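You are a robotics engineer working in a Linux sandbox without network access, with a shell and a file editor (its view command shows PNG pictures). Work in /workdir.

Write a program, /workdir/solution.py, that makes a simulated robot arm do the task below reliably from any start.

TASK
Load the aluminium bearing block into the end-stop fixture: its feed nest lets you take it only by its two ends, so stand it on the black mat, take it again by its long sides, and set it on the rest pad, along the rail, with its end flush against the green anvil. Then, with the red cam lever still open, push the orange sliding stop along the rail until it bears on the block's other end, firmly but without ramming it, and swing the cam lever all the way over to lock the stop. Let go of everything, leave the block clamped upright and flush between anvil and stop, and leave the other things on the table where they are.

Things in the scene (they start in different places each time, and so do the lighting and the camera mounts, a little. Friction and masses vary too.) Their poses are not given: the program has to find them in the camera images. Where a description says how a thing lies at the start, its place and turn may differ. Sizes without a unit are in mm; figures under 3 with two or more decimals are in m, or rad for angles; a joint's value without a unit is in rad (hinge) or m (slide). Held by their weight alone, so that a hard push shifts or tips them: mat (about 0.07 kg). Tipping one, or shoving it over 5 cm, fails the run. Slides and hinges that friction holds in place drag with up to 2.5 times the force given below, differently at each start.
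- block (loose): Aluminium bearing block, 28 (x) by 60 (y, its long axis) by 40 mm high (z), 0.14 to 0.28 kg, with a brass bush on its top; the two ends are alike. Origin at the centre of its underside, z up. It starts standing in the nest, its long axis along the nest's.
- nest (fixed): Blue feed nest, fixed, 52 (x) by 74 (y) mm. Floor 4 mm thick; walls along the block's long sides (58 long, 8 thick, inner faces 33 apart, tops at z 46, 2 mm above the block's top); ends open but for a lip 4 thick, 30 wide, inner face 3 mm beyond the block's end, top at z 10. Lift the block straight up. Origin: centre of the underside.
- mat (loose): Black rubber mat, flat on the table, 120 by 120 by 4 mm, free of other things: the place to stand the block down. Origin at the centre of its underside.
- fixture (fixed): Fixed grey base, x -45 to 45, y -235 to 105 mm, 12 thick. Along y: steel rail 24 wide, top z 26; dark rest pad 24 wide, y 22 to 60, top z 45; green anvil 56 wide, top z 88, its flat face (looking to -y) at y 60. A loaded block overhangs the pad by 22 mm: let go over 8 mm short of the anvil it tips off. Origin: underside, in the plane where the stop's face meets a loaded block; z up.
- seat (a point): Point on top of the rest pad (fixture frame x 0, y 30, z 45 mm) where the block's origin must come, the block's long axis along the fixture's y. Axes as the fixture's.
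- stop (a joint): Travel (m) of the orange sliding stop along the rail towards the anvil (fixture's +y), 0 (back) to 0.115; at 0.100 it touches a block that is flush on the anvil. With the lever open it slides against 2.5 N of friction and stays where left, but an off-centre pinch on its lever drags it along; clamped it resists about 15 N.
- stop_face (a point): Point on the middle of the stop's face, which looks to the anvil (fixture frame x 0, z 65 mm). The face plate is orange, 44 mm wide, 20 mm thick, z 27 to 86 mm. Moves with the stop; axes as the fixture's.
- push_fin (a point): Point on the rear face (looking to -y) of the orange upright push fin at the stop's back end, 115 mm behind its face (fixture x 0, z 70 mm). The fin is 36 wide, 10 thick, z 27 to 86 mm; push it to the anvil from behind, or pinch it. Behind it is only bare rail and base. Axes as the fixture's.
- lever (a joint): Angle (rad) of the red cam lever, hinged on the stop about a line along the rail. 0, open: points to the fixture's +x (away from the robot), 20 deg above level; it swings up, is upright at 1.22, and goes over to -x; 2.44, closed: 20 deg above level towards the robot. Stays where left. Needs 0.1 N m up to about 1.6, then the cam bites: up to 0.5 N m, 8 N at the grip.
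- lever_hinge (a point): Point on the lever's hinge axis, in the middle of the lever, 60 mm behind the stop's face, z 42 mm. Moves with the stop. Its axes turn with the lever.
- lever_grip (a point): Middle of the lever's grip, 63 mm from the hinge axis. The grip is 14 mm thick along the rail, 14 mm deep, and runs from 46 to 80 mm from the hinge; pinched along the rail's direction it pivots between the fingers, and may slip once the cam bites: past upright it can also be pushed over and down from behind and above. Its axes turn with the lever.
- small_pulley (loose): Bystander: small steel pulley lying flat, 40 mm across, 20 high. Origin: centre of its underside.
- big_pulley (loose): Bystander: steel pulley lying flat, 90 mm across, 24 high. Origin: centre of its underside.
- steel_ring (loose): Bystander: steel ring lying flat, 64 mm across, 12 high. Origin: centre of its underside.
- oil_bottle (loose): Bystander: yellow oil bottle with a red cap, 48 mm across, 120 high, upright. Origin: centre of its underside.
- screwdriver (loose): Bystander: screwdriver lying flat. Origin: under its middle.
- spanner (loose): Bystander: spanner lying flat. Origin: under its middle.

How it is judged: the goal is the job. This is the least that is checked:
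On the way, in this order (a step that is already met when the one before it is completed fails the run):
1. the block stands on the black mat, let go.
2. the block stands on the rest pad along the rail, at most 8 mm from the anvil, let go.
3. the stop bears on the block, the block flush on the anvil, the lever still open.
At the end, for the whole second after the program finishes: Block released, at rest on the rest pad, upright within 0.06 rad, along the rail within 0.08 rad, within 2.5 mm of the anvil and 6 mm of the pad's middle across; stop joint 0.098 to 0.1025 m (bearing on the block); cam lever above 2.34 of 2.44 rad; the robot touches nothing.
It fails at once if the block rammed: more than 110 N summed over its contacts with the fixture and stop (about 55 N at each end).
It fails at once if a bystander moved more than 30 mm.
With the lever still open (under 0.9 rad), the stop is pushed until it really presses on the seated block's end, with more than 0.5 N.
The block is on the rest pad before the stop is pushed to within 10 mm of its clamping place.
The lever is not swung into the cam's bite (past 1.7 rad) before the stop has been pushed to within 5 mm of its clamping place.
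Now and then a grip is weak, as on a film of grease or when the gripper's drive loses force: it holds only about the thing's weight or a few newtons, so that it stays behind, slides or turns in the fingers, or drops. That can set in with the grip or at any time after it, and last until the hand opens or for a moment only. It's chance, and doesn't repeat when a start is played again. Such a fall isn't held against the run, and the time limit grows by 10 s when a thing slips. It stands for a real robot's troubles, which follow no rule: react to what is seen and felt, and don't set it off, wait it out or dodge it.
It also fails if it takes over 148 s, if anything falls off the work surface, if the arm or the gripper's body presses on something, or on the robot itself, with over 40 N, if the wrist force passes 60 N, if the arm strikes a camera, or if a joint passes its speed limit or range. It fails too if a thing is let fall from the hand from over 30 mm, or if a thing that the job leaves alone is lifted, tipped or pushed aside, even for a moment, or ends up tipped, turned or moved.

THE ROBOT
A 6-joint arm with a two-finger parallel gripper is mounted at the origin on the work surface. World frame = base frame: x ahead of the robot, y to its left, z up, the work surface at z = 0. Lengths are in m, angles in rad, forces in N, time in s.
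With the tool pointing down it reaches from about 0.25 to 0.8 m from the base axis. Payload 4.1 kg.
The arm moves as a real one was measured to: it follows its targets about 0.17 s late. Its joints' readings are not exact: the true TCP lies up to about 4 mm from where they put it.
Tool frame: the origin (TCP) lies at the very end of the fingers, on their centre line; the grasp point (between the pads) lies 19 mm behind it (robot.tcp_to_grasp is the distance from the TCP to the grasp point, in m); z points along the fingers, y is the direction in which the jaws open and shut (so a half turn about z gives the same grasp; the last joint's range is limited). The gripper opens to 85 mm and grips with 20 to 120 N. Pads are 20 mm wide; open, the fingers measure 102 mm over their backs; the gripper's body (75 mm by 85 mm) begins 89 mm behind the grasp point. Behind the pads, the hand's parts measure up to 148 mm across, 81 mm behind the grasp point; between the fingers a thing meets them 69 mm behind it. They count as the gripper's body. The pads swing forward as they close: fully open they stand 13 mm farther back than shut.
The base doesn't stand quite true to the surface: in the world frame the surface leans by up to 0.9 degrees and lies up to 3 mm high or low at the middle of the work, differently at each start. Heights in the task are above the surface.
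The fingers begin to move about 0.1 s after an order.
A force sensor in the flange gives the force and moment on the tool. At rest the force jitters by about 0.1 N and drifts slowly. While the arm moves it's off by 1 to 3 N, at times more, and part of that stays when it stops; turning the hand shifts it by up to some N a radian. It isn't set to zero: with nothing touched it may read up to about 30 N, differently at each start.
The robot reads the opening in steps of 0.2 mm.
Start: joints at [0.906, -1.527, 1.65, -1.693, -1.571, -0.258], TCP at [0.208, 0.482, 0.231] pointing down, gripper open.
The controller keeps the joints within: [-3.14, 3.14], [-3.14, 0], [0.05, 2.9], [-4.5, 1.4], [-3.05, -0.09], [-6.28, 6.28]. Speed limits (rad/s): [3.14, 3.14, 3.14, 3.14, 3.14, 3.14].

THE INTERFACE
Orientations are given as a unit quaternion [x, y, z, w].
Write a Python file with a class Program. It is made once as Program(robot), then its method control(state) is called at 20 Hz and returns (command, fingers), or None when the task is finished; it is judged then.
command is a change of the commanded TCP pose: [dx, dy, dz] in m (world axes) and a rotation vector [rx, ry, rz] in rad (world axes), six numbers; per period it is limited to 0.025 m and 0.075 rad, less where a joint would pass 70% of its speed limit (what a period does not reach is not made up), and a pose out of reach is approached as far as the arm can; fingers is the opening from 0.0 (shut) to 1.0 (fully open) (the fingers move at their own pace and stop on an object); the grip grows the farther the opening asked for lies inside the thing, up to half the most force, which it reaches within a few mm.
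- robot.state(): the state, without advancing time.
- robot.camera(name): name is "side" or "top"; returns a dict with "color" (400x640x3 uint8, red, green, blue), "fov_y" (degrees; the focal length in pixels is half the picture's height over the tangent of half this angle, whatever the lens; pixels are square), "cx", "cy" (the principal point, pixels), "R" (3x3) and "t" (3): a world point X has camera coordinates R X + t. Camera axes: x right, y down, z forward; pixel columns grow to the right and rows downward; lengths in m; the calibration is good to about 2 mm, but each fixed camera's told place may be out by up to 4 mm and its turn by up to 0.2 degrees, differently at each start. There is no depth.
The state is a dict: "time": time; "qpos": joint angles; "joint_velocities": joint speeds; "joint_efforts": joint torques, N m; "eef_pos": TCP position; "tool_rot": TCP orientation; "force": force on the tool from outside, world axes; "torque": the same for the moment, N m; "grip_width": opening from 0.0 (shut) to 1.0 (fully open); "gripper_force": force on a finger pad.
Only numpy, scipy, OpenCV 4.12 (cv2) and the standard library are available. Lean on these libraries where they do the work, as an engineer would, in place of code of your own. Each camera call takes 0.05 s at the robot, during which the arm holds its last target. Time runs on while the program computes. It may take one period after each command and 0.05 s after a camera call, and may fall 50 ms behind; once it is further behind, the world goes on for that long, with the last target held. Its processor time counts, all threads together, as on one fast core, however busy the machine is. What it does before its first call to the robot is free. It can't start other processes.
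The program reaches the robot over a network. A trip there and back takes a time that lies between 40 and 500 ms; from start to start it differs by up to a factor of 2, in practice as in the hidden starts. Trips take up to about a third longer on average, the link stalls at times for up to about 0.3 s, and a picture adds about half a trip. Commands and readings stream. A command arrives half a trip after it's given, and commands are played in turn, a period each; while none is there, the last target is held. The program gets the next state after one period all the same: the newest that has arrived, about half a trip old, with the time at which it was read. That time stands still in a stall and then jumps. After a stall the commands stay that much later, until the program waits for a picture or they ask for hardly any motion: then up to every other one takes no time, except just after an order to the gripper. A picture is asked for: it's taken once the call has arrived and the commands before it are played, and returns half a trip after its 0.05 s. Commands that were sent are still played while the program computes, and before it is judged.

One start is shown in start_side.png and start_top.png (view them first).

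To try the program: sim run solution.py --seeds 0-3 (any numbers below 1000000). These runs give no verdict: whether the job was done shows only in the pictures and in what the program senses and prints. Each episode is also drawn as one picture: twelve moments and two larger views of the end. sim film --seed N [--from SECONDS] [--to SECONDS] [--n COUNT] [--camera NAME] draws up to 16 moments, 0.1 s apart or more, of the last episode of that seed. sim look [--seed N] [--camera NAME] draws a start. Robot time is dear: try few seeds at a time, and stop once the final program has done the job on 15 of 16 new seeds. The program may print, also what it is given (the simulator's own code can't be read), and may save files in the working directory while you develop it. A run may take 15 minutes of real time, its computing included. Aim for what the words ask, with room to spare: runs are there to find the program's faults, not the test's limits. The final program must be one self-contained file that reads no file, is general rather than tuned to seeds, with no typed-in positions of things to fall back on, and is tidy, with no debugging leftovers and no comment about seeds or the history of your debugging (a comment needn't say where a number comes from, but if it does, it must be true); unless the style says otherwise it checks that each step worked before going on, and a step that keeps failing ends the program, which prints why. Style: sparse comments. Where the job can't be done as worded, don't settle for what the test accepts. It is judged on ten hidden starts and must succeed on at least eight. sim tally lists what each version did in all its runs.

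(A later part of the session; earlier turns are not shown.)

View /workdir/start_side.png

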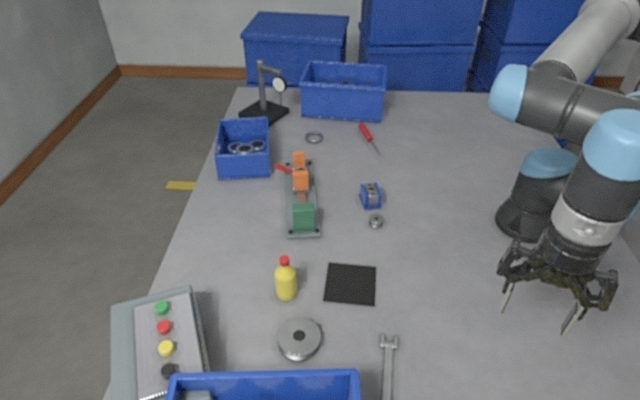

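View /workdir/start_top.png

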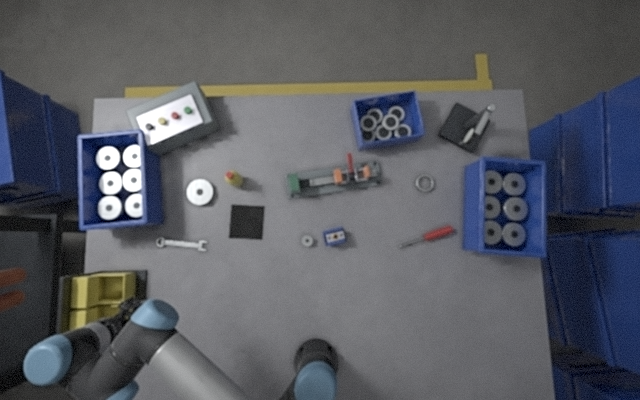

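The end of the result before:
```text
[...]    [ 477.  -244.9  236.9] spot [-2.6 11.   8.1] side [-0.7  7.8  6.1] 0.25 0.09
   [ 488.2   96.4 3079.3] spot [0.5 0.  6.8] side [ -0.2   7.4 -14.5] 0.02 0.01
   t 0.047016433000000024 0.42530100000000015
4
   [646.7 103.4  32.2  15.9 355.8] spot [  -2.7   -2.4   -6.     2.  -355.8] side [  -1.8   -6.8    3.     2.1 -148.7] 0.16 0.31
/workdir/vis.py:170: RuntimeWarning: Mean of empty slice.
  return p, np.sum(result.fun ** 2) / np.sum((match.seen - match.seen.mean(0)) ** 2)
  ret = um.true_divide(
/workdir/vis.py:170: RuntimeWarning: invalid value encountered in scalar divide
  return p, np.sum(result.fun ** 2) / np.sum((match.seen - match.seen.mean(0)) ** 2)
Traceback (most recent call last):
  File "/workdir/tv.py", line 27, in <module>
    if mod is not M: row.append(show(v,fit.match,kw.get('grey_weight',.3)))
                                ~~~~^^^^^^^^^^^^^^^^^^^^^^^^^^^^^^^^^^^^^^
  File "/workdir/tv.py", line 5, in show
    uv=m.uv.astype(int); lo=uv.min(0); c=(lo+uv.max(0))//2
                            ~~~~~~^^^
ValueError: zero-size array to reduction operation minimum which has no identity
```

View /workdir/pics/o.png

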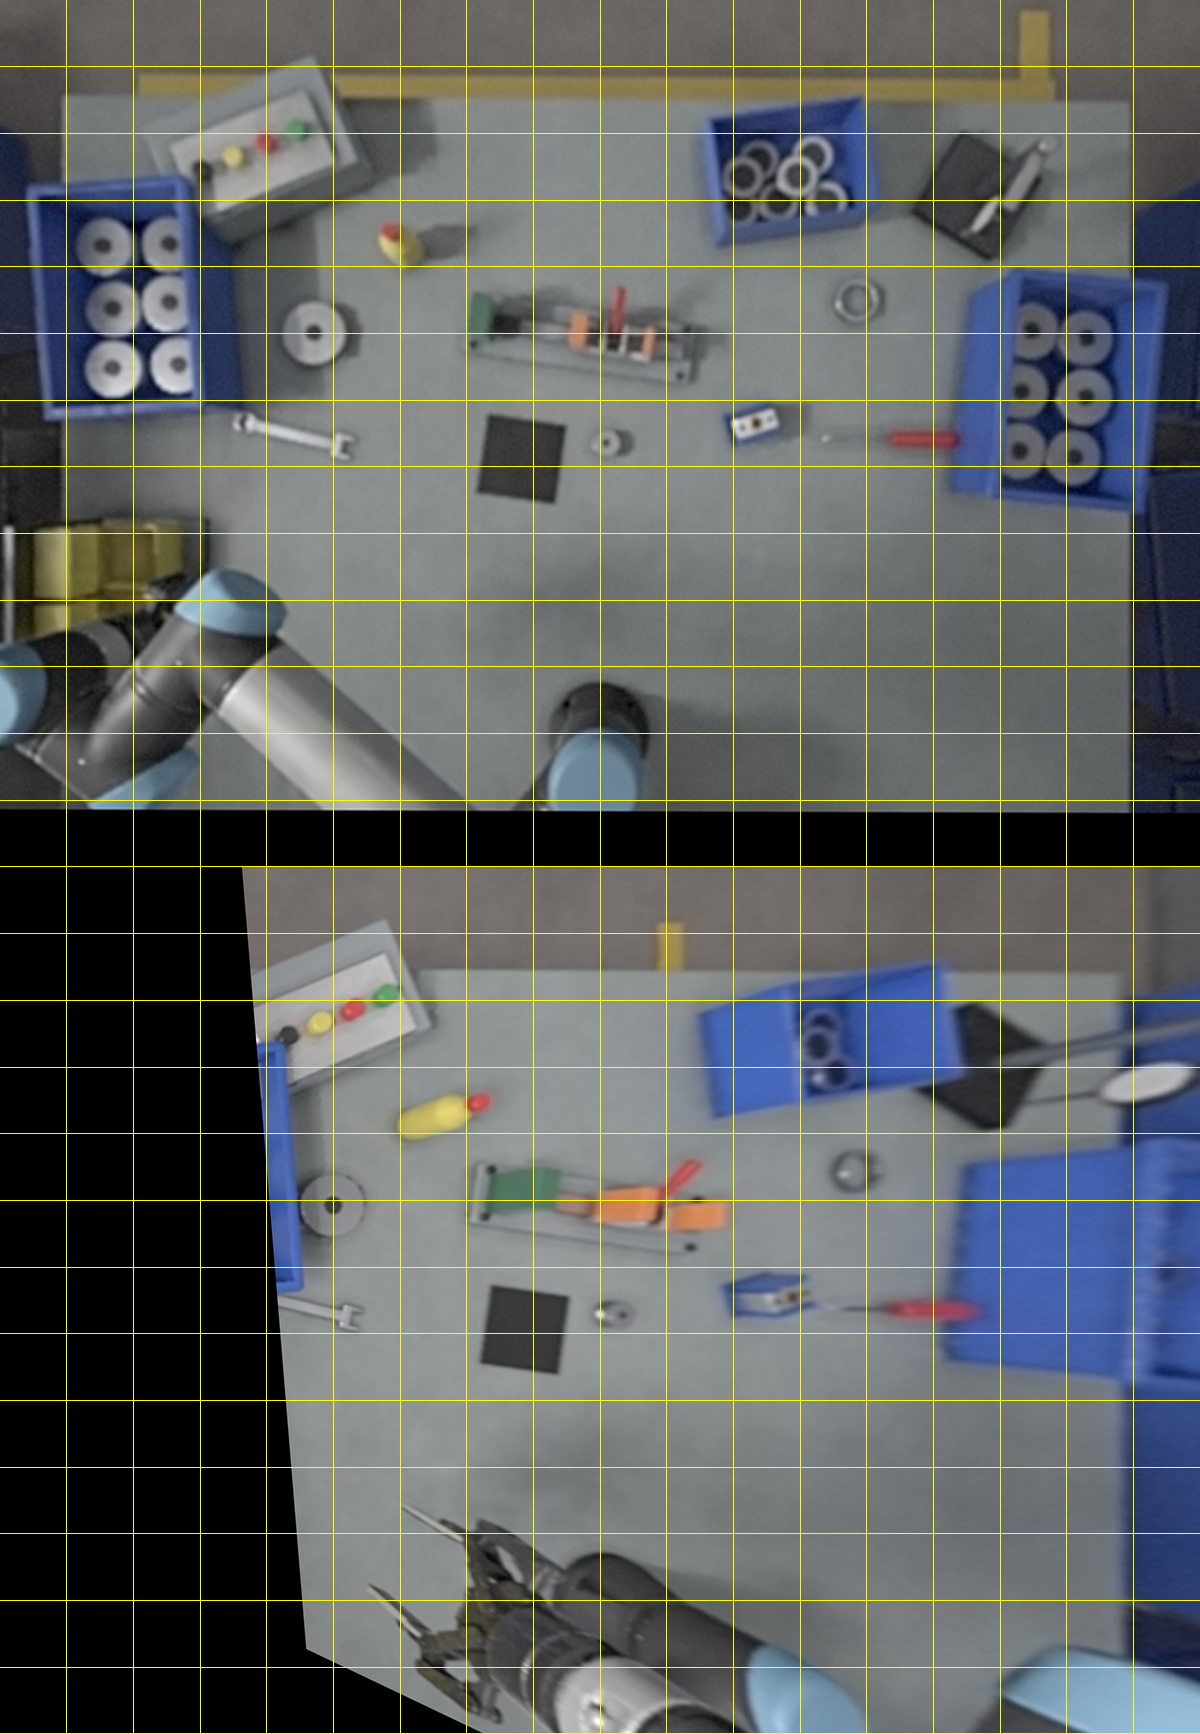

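```bash
cd /workdir; python3 - <<'E'
s=open('vis.py').read()
s=s.replace("""        if least < area < most:
            cells = np.argwhere(labels == i).astype(np.float32)
""","""        left, top, width, height = stats[i, :4]
        whole = min(left, top) > 0 and left + width < mask.shape[1] and top + height < mask.shape[0]
        if whole and least < area < most:
            cells = np.argwhere(labels == i).astype(np.float32)
""")
open('vis.py','w').write(s)
E
OMP_NUM_THREADS=1 python3 tv.py
```

View /workdir/pics/o.png

```text
0
   [ 602.7   93.3 -139.4   45.8  406.8] spot [  -0.9    0.6  -10.8   -0.1 -406.8] side [  -6.7   -1.4   -6.2   -0.7 -129.1] 0.13 0.06
   [ 463.5 -227.3  286.9] spot [ -1.9  11.7 -41.9] side [-4.9  4.5  9.8] 0.15 0.12
   [ 412.   117.4 1423.5] spot [0.1 0.1 0.2] side [-5.2  0.2  2.5] 0.02 0.01
   t 0.083545537 0.429161259
1
   [652.8  82.3 -68.7  14.5 234.3] spot [  -2.6   -1.   -21.6    4.4 -234.3] side [   5.1   -7.2   -7.5    3.8 -148.4] 0.15 0.15
   [ 435.6 -113.6  770.7] spot [ -3.3   5.  -62.1] side [  3.5  -6.6 -44.1] 0.29 0.12
   [508.7 127.8  71.2] spot [1.4 0.8 0.1] side [ 4.8 -2.5  9.1] 0.05 0.05
   t 0.06018056999999999 0.45258653399999993
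2
   [636.4 140.2 131.2  24.1 280. ] spot [  -0.6   -1.4   -8.3    4.8 -280. ] side [-0.1  1.8  9.5  1.9 31.9] 0.16 0.09
   [ 499.5 -152.9 -266.3] spot [ -0.7   5.7 -12. ] side [ 1.4  9.8 -2.7] 0.22 0.13
   [475.9 124.  218.6] spot [0.3 0.6 0. ] side [ 1.   6.6 -2.5] 0.02 0.01
   t 0.05535716799999979 0.5207621840000003
3
   [650.2  75.3 -16.8  10.3 250.2] spot [  -2.7   -2.3  -16.5    4.5 -250.2] side [  -0.6    0.5   -2.1   -1.8 -137. ] 0.13 0.10
   [ 477.  -244.9  236.9] spot [-2.6 11.   8.1] side [-0.7  7.8  6.1] 0.25 0.09
   [ 488.2   96.4 3079.3] spot [0.5 0.  6.8] side [ -0.2   7.4 -14.5] 0.02 0.01
   t 0.05060717100000023 0.4453722649999996
4
   [646.7 103.4  32.2  15.9 355.8] spot [  -2.7   -2.4   -6.     2.  -355.8] side [  -1.8   -6.8    3.     2.1 -148.7] 0.16 0.31
Traceback (most recent call last):
  File "/workdir/tv.py", line 26, in <module>
    p,e=fit(v,mod,p,step,**kw); o.append((p,e))
        ~~~^^^^^^^^^^^^^^^^^^^
  File "/workdir/vis.py", line 161, in fit
    boxes = model(p)
  File "/workdir/tv.py", line 21, in <lambda>
    N=lambda p:placed(NEST+placed(BLOCK,EYE,UP*.004),rot_z(p[2]),np.array([p[0],p[1],0]))
                                                           ~^^^
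IndexError: too many indices for array: array is 0-dimensional, but 1 were indexed
```

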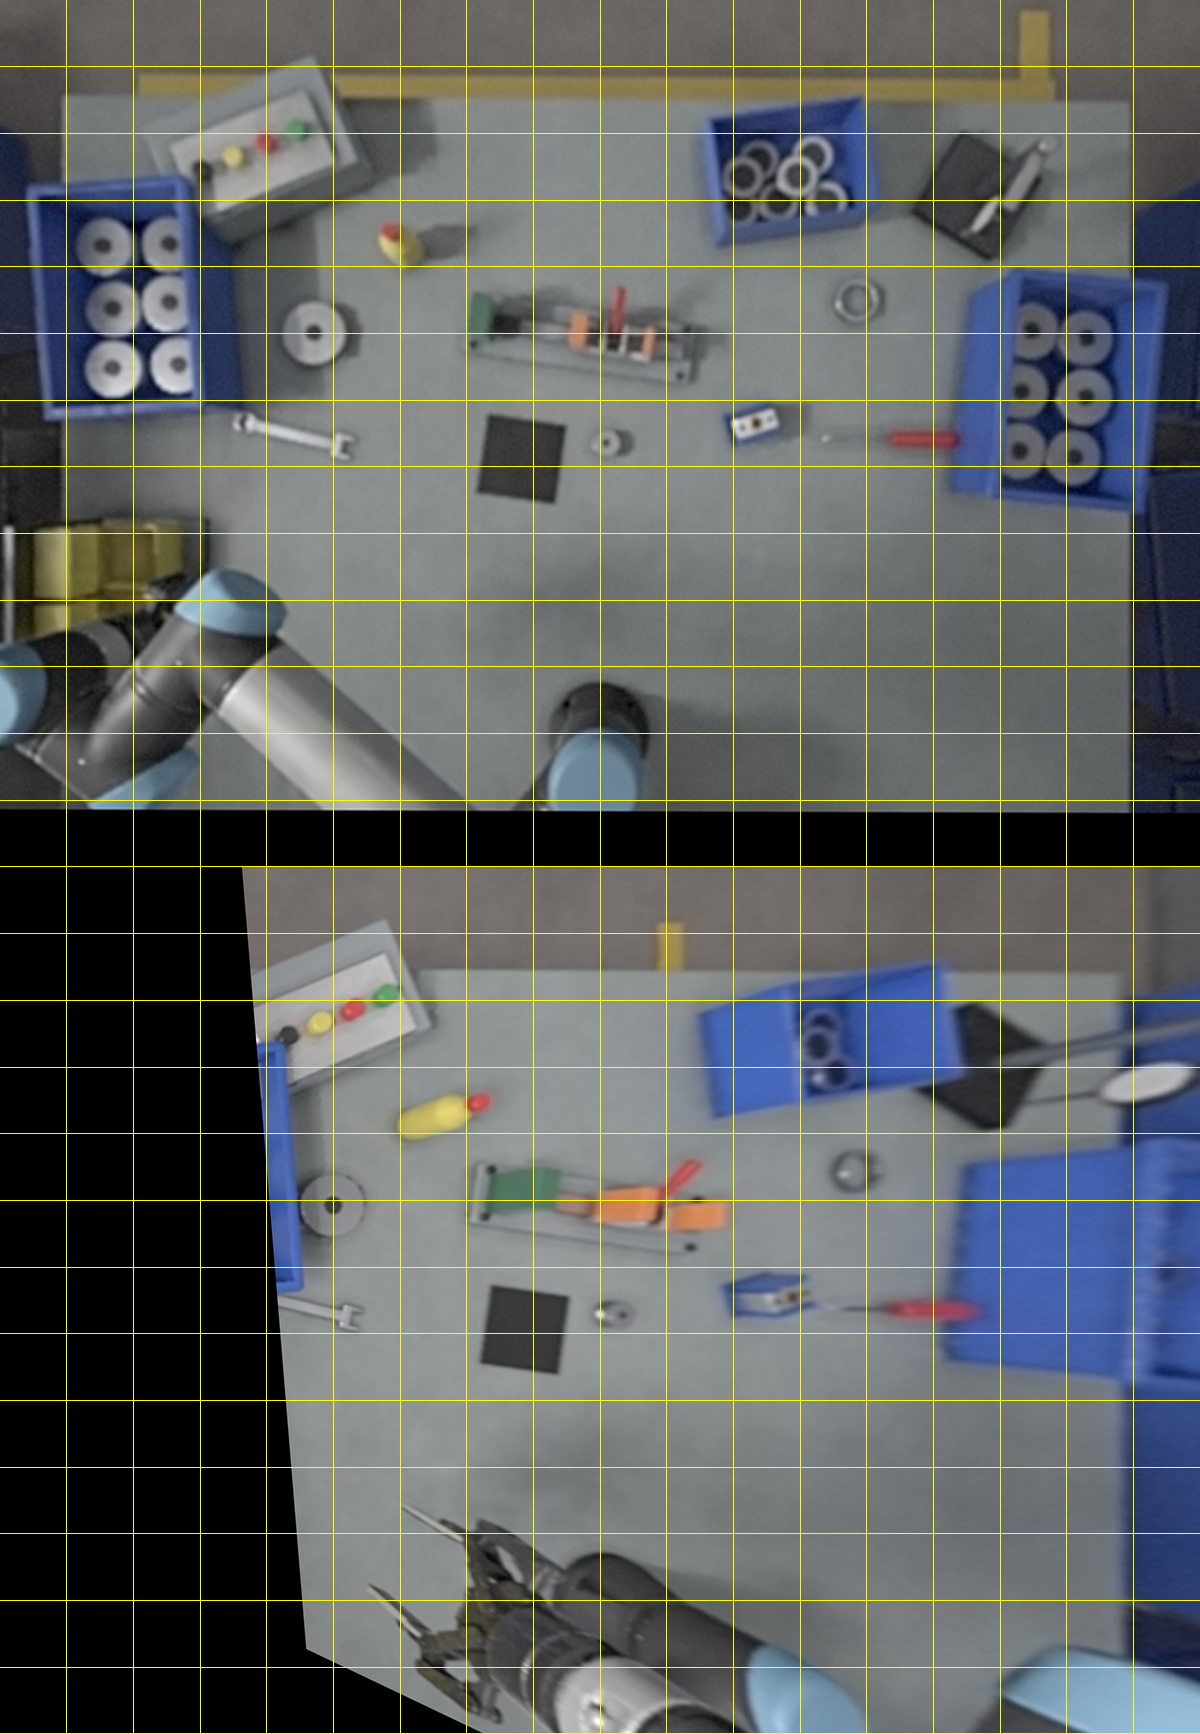

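```bash
cd /workdir; cat > t2.py <<'E'
import pickle
from vis import *
o=[]
for s in (4,1,6,10):
    d=pickle.load(open(f'data/s{s}.pkl','rb')); top=View(d['top'][0])
    im=cv2.GaussianBlur(top.ortho(0.04), (0, 0), 1); r,g,b=cv2.split(im)
    f=(b-(r+g)/2)/(b+.3)
    o.append(np.hstack([im*130,np.dstack([f*500,(f>.16)*255,f*500])]))
cv2.imwrite('pics/o2.png',np.vstack(o).clip(0,255).astype('u1')[...,::-1])
E
python3 t2.py
```

View /workdir/pics/o2.png

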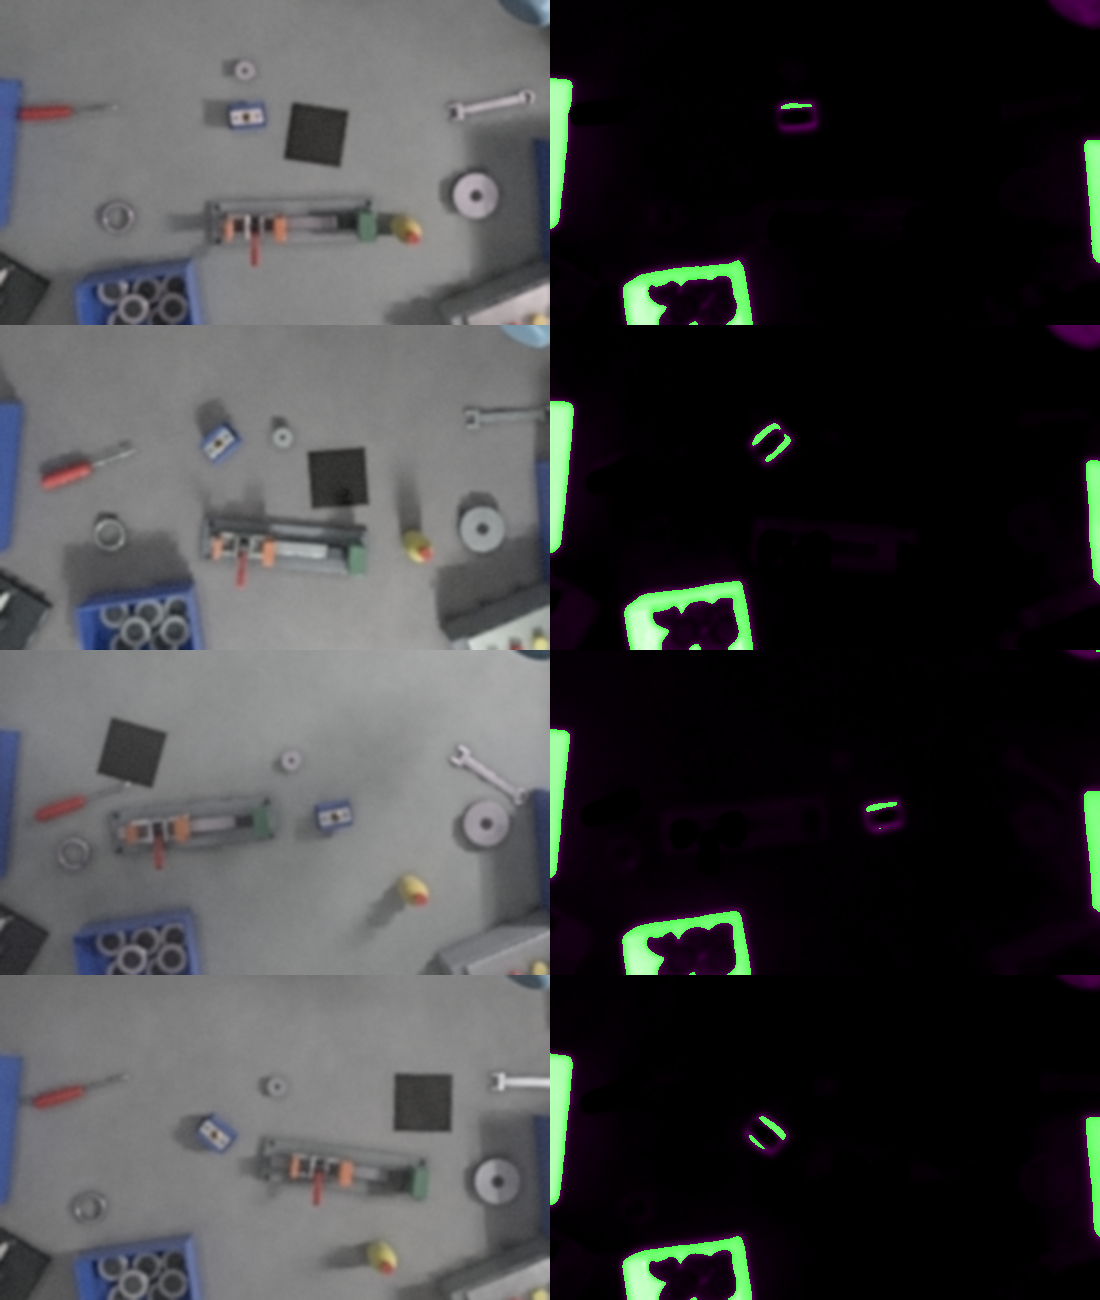

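```bash
cd /workdir; sed -i 's/> 0.16 \* (b + 0.3)/> 0.07 * (b + 0.3)/' vis.py; rm pics/o.png; OMP_NUM_THREADS=1 python3 tv.py
```

View /workdir/pics/o.png

```text
0
   [ 602.7   93.3 -139.4   45.8  406.8] spot [  -0.9    0.6  -10.8   -0.1 -406.8] side [  -6.7   -1.4   -6.2   -0.7 -129.1] 0.13 0.06
   [ 463.5 -227.2  286.8] spot [-1.9  9.4 34.9] side [-4.9  4.4  9.8] 0.15 0.12
   [ 412.   117.4 1423.5] spot [0.1 0.1 0.2] side [-5.2  0.2  2.5] 0.02 0.01
   t 0.08065583399999998 0.6058304410000002
1
   [652.8  82.3 -68.7  14.5 234.3] spot [  -2.6   -1.   -21.6    4.4 -234.3] side [   5.1   -7.2   -7.5    3.8 -148.4] 0.15 0.15
   [ 435.6 -113.6  770.5] spot [ -1.7   4.6 -61.9] side [  3.5  -6.6 -44. ] 0.28 0.12
   [508.7 127.8  71.2] spot [1.4 0.8 0.1] side [ 4.8 -2.5  9.1] 0.05 0.05
   t 0.07826488399999998 0.44908014400000007
2
   [636.4 140.2 131.2  24.1 280. ] spot [  -0.6   -1.4   -8.3    4.8 -280. ] side [-0.1  1.8  9.5  1.9 31.9] 0.16 0.09
   [ 499.5 -152.9 -266.4] spot [  0.2   6.  -11.9] side [ 1.4  9.8 -2.6] 0.22 0.13
   [475.9 124.  218.6] spot [0.3 0.6 0. ] side [ 1.   6.6 -2.5] 0.02 0.01
   t 0.0522380280000001 0.38149126099999986
3
   [650.2  75.3 -16.8  10.3 250.2] spot [  -2.7   -2.3  -16.5    4.5 -250.2] side [  -0.6    0.5   -2.1   -1.8 -137. ] 0.13 0.10
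   [ 477.  -244.9  235.3] spot [-1.6  9.2  9.6] side [-0.6  7.8  7.7] 0.26 0.09
   [ 488.2   96.4 3079.3] spot [0.5 0.  6.8] side [ -0.2   7.4 -14.5] 0.02 0.01
   t 0.04662461699999998 0.42952769
4
   [646.7 103.4  32.2  15.9 355.8] spot [  -2.7   -2.4   -6.     2.  -355.8] side [  -1.8   -6.8    3.     2.1 -148.7] 0.16 0.31
   [432.5 -59.1  80.9] spot [-1.3  3.3 -4.1] side [-1.4 -7.  -0.4] 0.20 0.16
   [ 470.7   83.  2990.1] spot [0.2 0.4 1.1] side [-1.4 -3.2  7.7] 0.02 0.01
   t 0.05174900599999965 0.41977030100000023
5
   [537.7 153.5  68.4  25.  242. ] spot [   0.4   -3.3   -1.6    5.4 -242. ] side [ 2.2  1.4  5.8  2.  42.6] 0.14 0.07
   [ 432.8 -208.  -359.4] spot [ 1.8  7.5 10.6] side [  2.8   8.1 -12.2] 0.27 0.33
   [372.1 199.1 176.1] spot [ 0.8  0.7 -6.4] side [0.2 3.8 4. ] 0.04 0.03
   t 0.05271278800000001 0.33421433999999994
6
Traceback (most recent call last):
  File "/workdir/tv.py", line 23, in <module>
    for mod,st,step,kw in ((F,f+[0.],[MM,MM,.005,MM,.02],dict(focus=[3,4,6,8])),(N,n,[MM,MM,.02],dict(grey_weight=.5)),(M,m,[MM,MM,.02],dict(grey_weight=1))):
                              ~^~~~~
TypeError: unsupported operand type(s) for +: 'NoneType' and 'list'
```

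```text
The path /workdir/pics/o.png does not exist. Please provide a valid path.
```

```bash
cd /workdir; sed -i 's/for s in range(14)/for s in range(6)/' tv.py;  OMP_NUM_THREADS=1 python3 tv.py >/dev/null; cat > t2.py <<'E'
import pickle
from vis import *
np.set_printoptions(precision=2,suppress=True,linewidth=200)
for s in range(14):
    d=pickle.load(open(f'data/s{s}.pkl','rb')); top=View(d['top'][0])
    im=cv2.GaussianBlur(top.ortho(0.086), (0, 0), 1); r,g,b=cv2.split(im)
    G=(g-(r+b)/2)/(g+.3); O=(r-b)/(r+.3)
    sub=(slice(100,270),slice(100,440))
    i=np.unravel_index((G-np.abs(O))[sub].argmax(),G[sub].shape)
    print(s,'G',im[sub][i],G[sub][i],[ (im[int((c[0]-.2)/CELL),int((c[1]+.55)/CELL)],sz) for c,sz,*_ in blobs((O>.15)&(g-b>.04*r)&(r-g>.12*r),50,4000)])
E
python3 t2.py
```

View /workdir/pics/o.png

```text
0 G [0.63 0.82 0.7 ] 0.1357006 [(array([1.28, 0.95, 0.81], dtype=float32), array([28.56, 41.84])), (array([1.43, 0.97, 0.74], dtype=float32), array([36., 54.])), (array([1.08, 0.64, 0.45], dtype=float32), array([30.15, 37.54]))]
1 G [0.83 1.07 0.92] 0.14208183 [(array([1.47, 1.15, 0.99], dtype=float32), array([24., 42.])), (array([1.56, 1.1 , 0.88], dtype=float32), array([30., 56.])), (array([1.3 , 0.78, 0.63], dtype=float32), array([31.7 , 33.11]))]
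2 G [0.66 0.88 0.75] 0.14649983 [(array([1.52, 1.06, 0.82], dtype=float32), array([36.12, 58.87])), (array([1.54, 1.19, 1.02], dtype=float32), array([30., 42.])), (array([1.15, 0.71, 0.56], dtype=float32), array([34.53, 37.36]))]
3 G [0.71 0.91 0.78] 0.13905272 [(array([1.36, 0.92, 0.71], dtype=float32), array([38., 58.])), (array([1.33, 0.98, 0.83], dtype=float32), array([32., 46.])), (array([0.91, 0.64, 0.4 ], dtype=float32), array([39.39, 45.56]))]
4 G [0.74 0.92 0.79] 0.12877376 [(array([1.43, 0.92, 0.73], dtype=float32), array([34., 54.])), (array([1.39, 1.02, 0.9 ], dtype=float32), array([26., 40.])), (array([0.96, 0.61, 0.4 ], dtype=float32), array([38.01, 39.04]))]
5 G [0.82 1.05 0.91] 0.13578025 [(array([1.5 , 1.  , 0.81], dtype=float32), array([33.01, 54.84])), (array([1.31, 0.96, 0.84], dtype=float32), array([24., 40.])), (array([1.09, 0.68, 0.5 ], dtype=float32), array([36.88, 44.93]))]
6 G [0.57 0.7  0.64] 0.09622913 [(array([1.13, 0.79, 0.63], dtype=float32), array([34., 48.])), (array([1.  , 0.72, 0.63], dtype=float32), array([26., 34.])), (array([1.14, 0.73, 0.56], dtype=float32), array([28.41, 35.96]))]
7 G [0.68 0.86 0.75] 0.13159138 [(array([1.39, 0.98, 0.73], dtype=float32), array([36., 56.])), (array([1.35, 1.03, 0.85], dtype=float32), array([30., 44.])), (array([1.12, 0.65, 0.48], dtype=float32), array([30.97, 37.26]))]
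8 G [0.68 0.86 0.74] 0.12971018 [(array([1.43, 0.96, 0.73], dtype=float32), array([38.87, 56.81])), (array([1.51, 1.08, 0.88], dtype=float32), array([36., 52.])), (array([1.03, 0.6 , 0.44], dtype=float32), array([29.31, 37.09]))]
9 G [0.66 0.79 0.73] 0.09070645 [(array([1.33, 0.98, 0.83], dtype=float32), array([32., 40.])), (array([1.43, 0.97, 0.76], dtype=float32), array([34., 54.])), (array([0.88, 0.58, 0.4 ], dtype=float32), array([35.61, 39.73]))]
10 G [0.77 0.95 0.84] 0.116147265 [(array([1.27, 0.95, 0.83], dtype=float32), array([26., 42.])), (array([1.43, 0.98, 0.79], dtype=float32), array([34., 54.])), (array([1.08, 0.67, 0.53], dtype=float32), array([27.1 , 34.16]))]
11 G [0.67 0.84 0.76] 0.112231396 [(array([1.39, 0.91, 0.73], dtype=float32), array([34., 56.])), (array([1.37, 1.02, 0.92], dtype=float32), array([26.66, 43.43])), (array([1.05, 0.66, 0.52], dtype=float32), array([28.87, 30.28]))]
12 G [0.84 1.03 0.9 ] 0.11579849 [(array([1.31, 1.  , 0.86], dtype=float32), array([26., 38.])), (array([1.44, 0.99, 0.77], dtype=float32), array([36., 56.])), (array([1.37, 0.85, 0.77], dtype=float32), array([38., 44.]))]
13 G [0.73 0.91 0.79] 0.12589175 [(array([1.39, 0.96, 0.75], dtype=float32), array([34., 54.])), (array([1.32, 0.98, 0.84], dtype=float32), array([28., 40.])), (array([1.26, 0.9 , 0.79], dtype=float32), array([31.7 , 33.11]))]
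```

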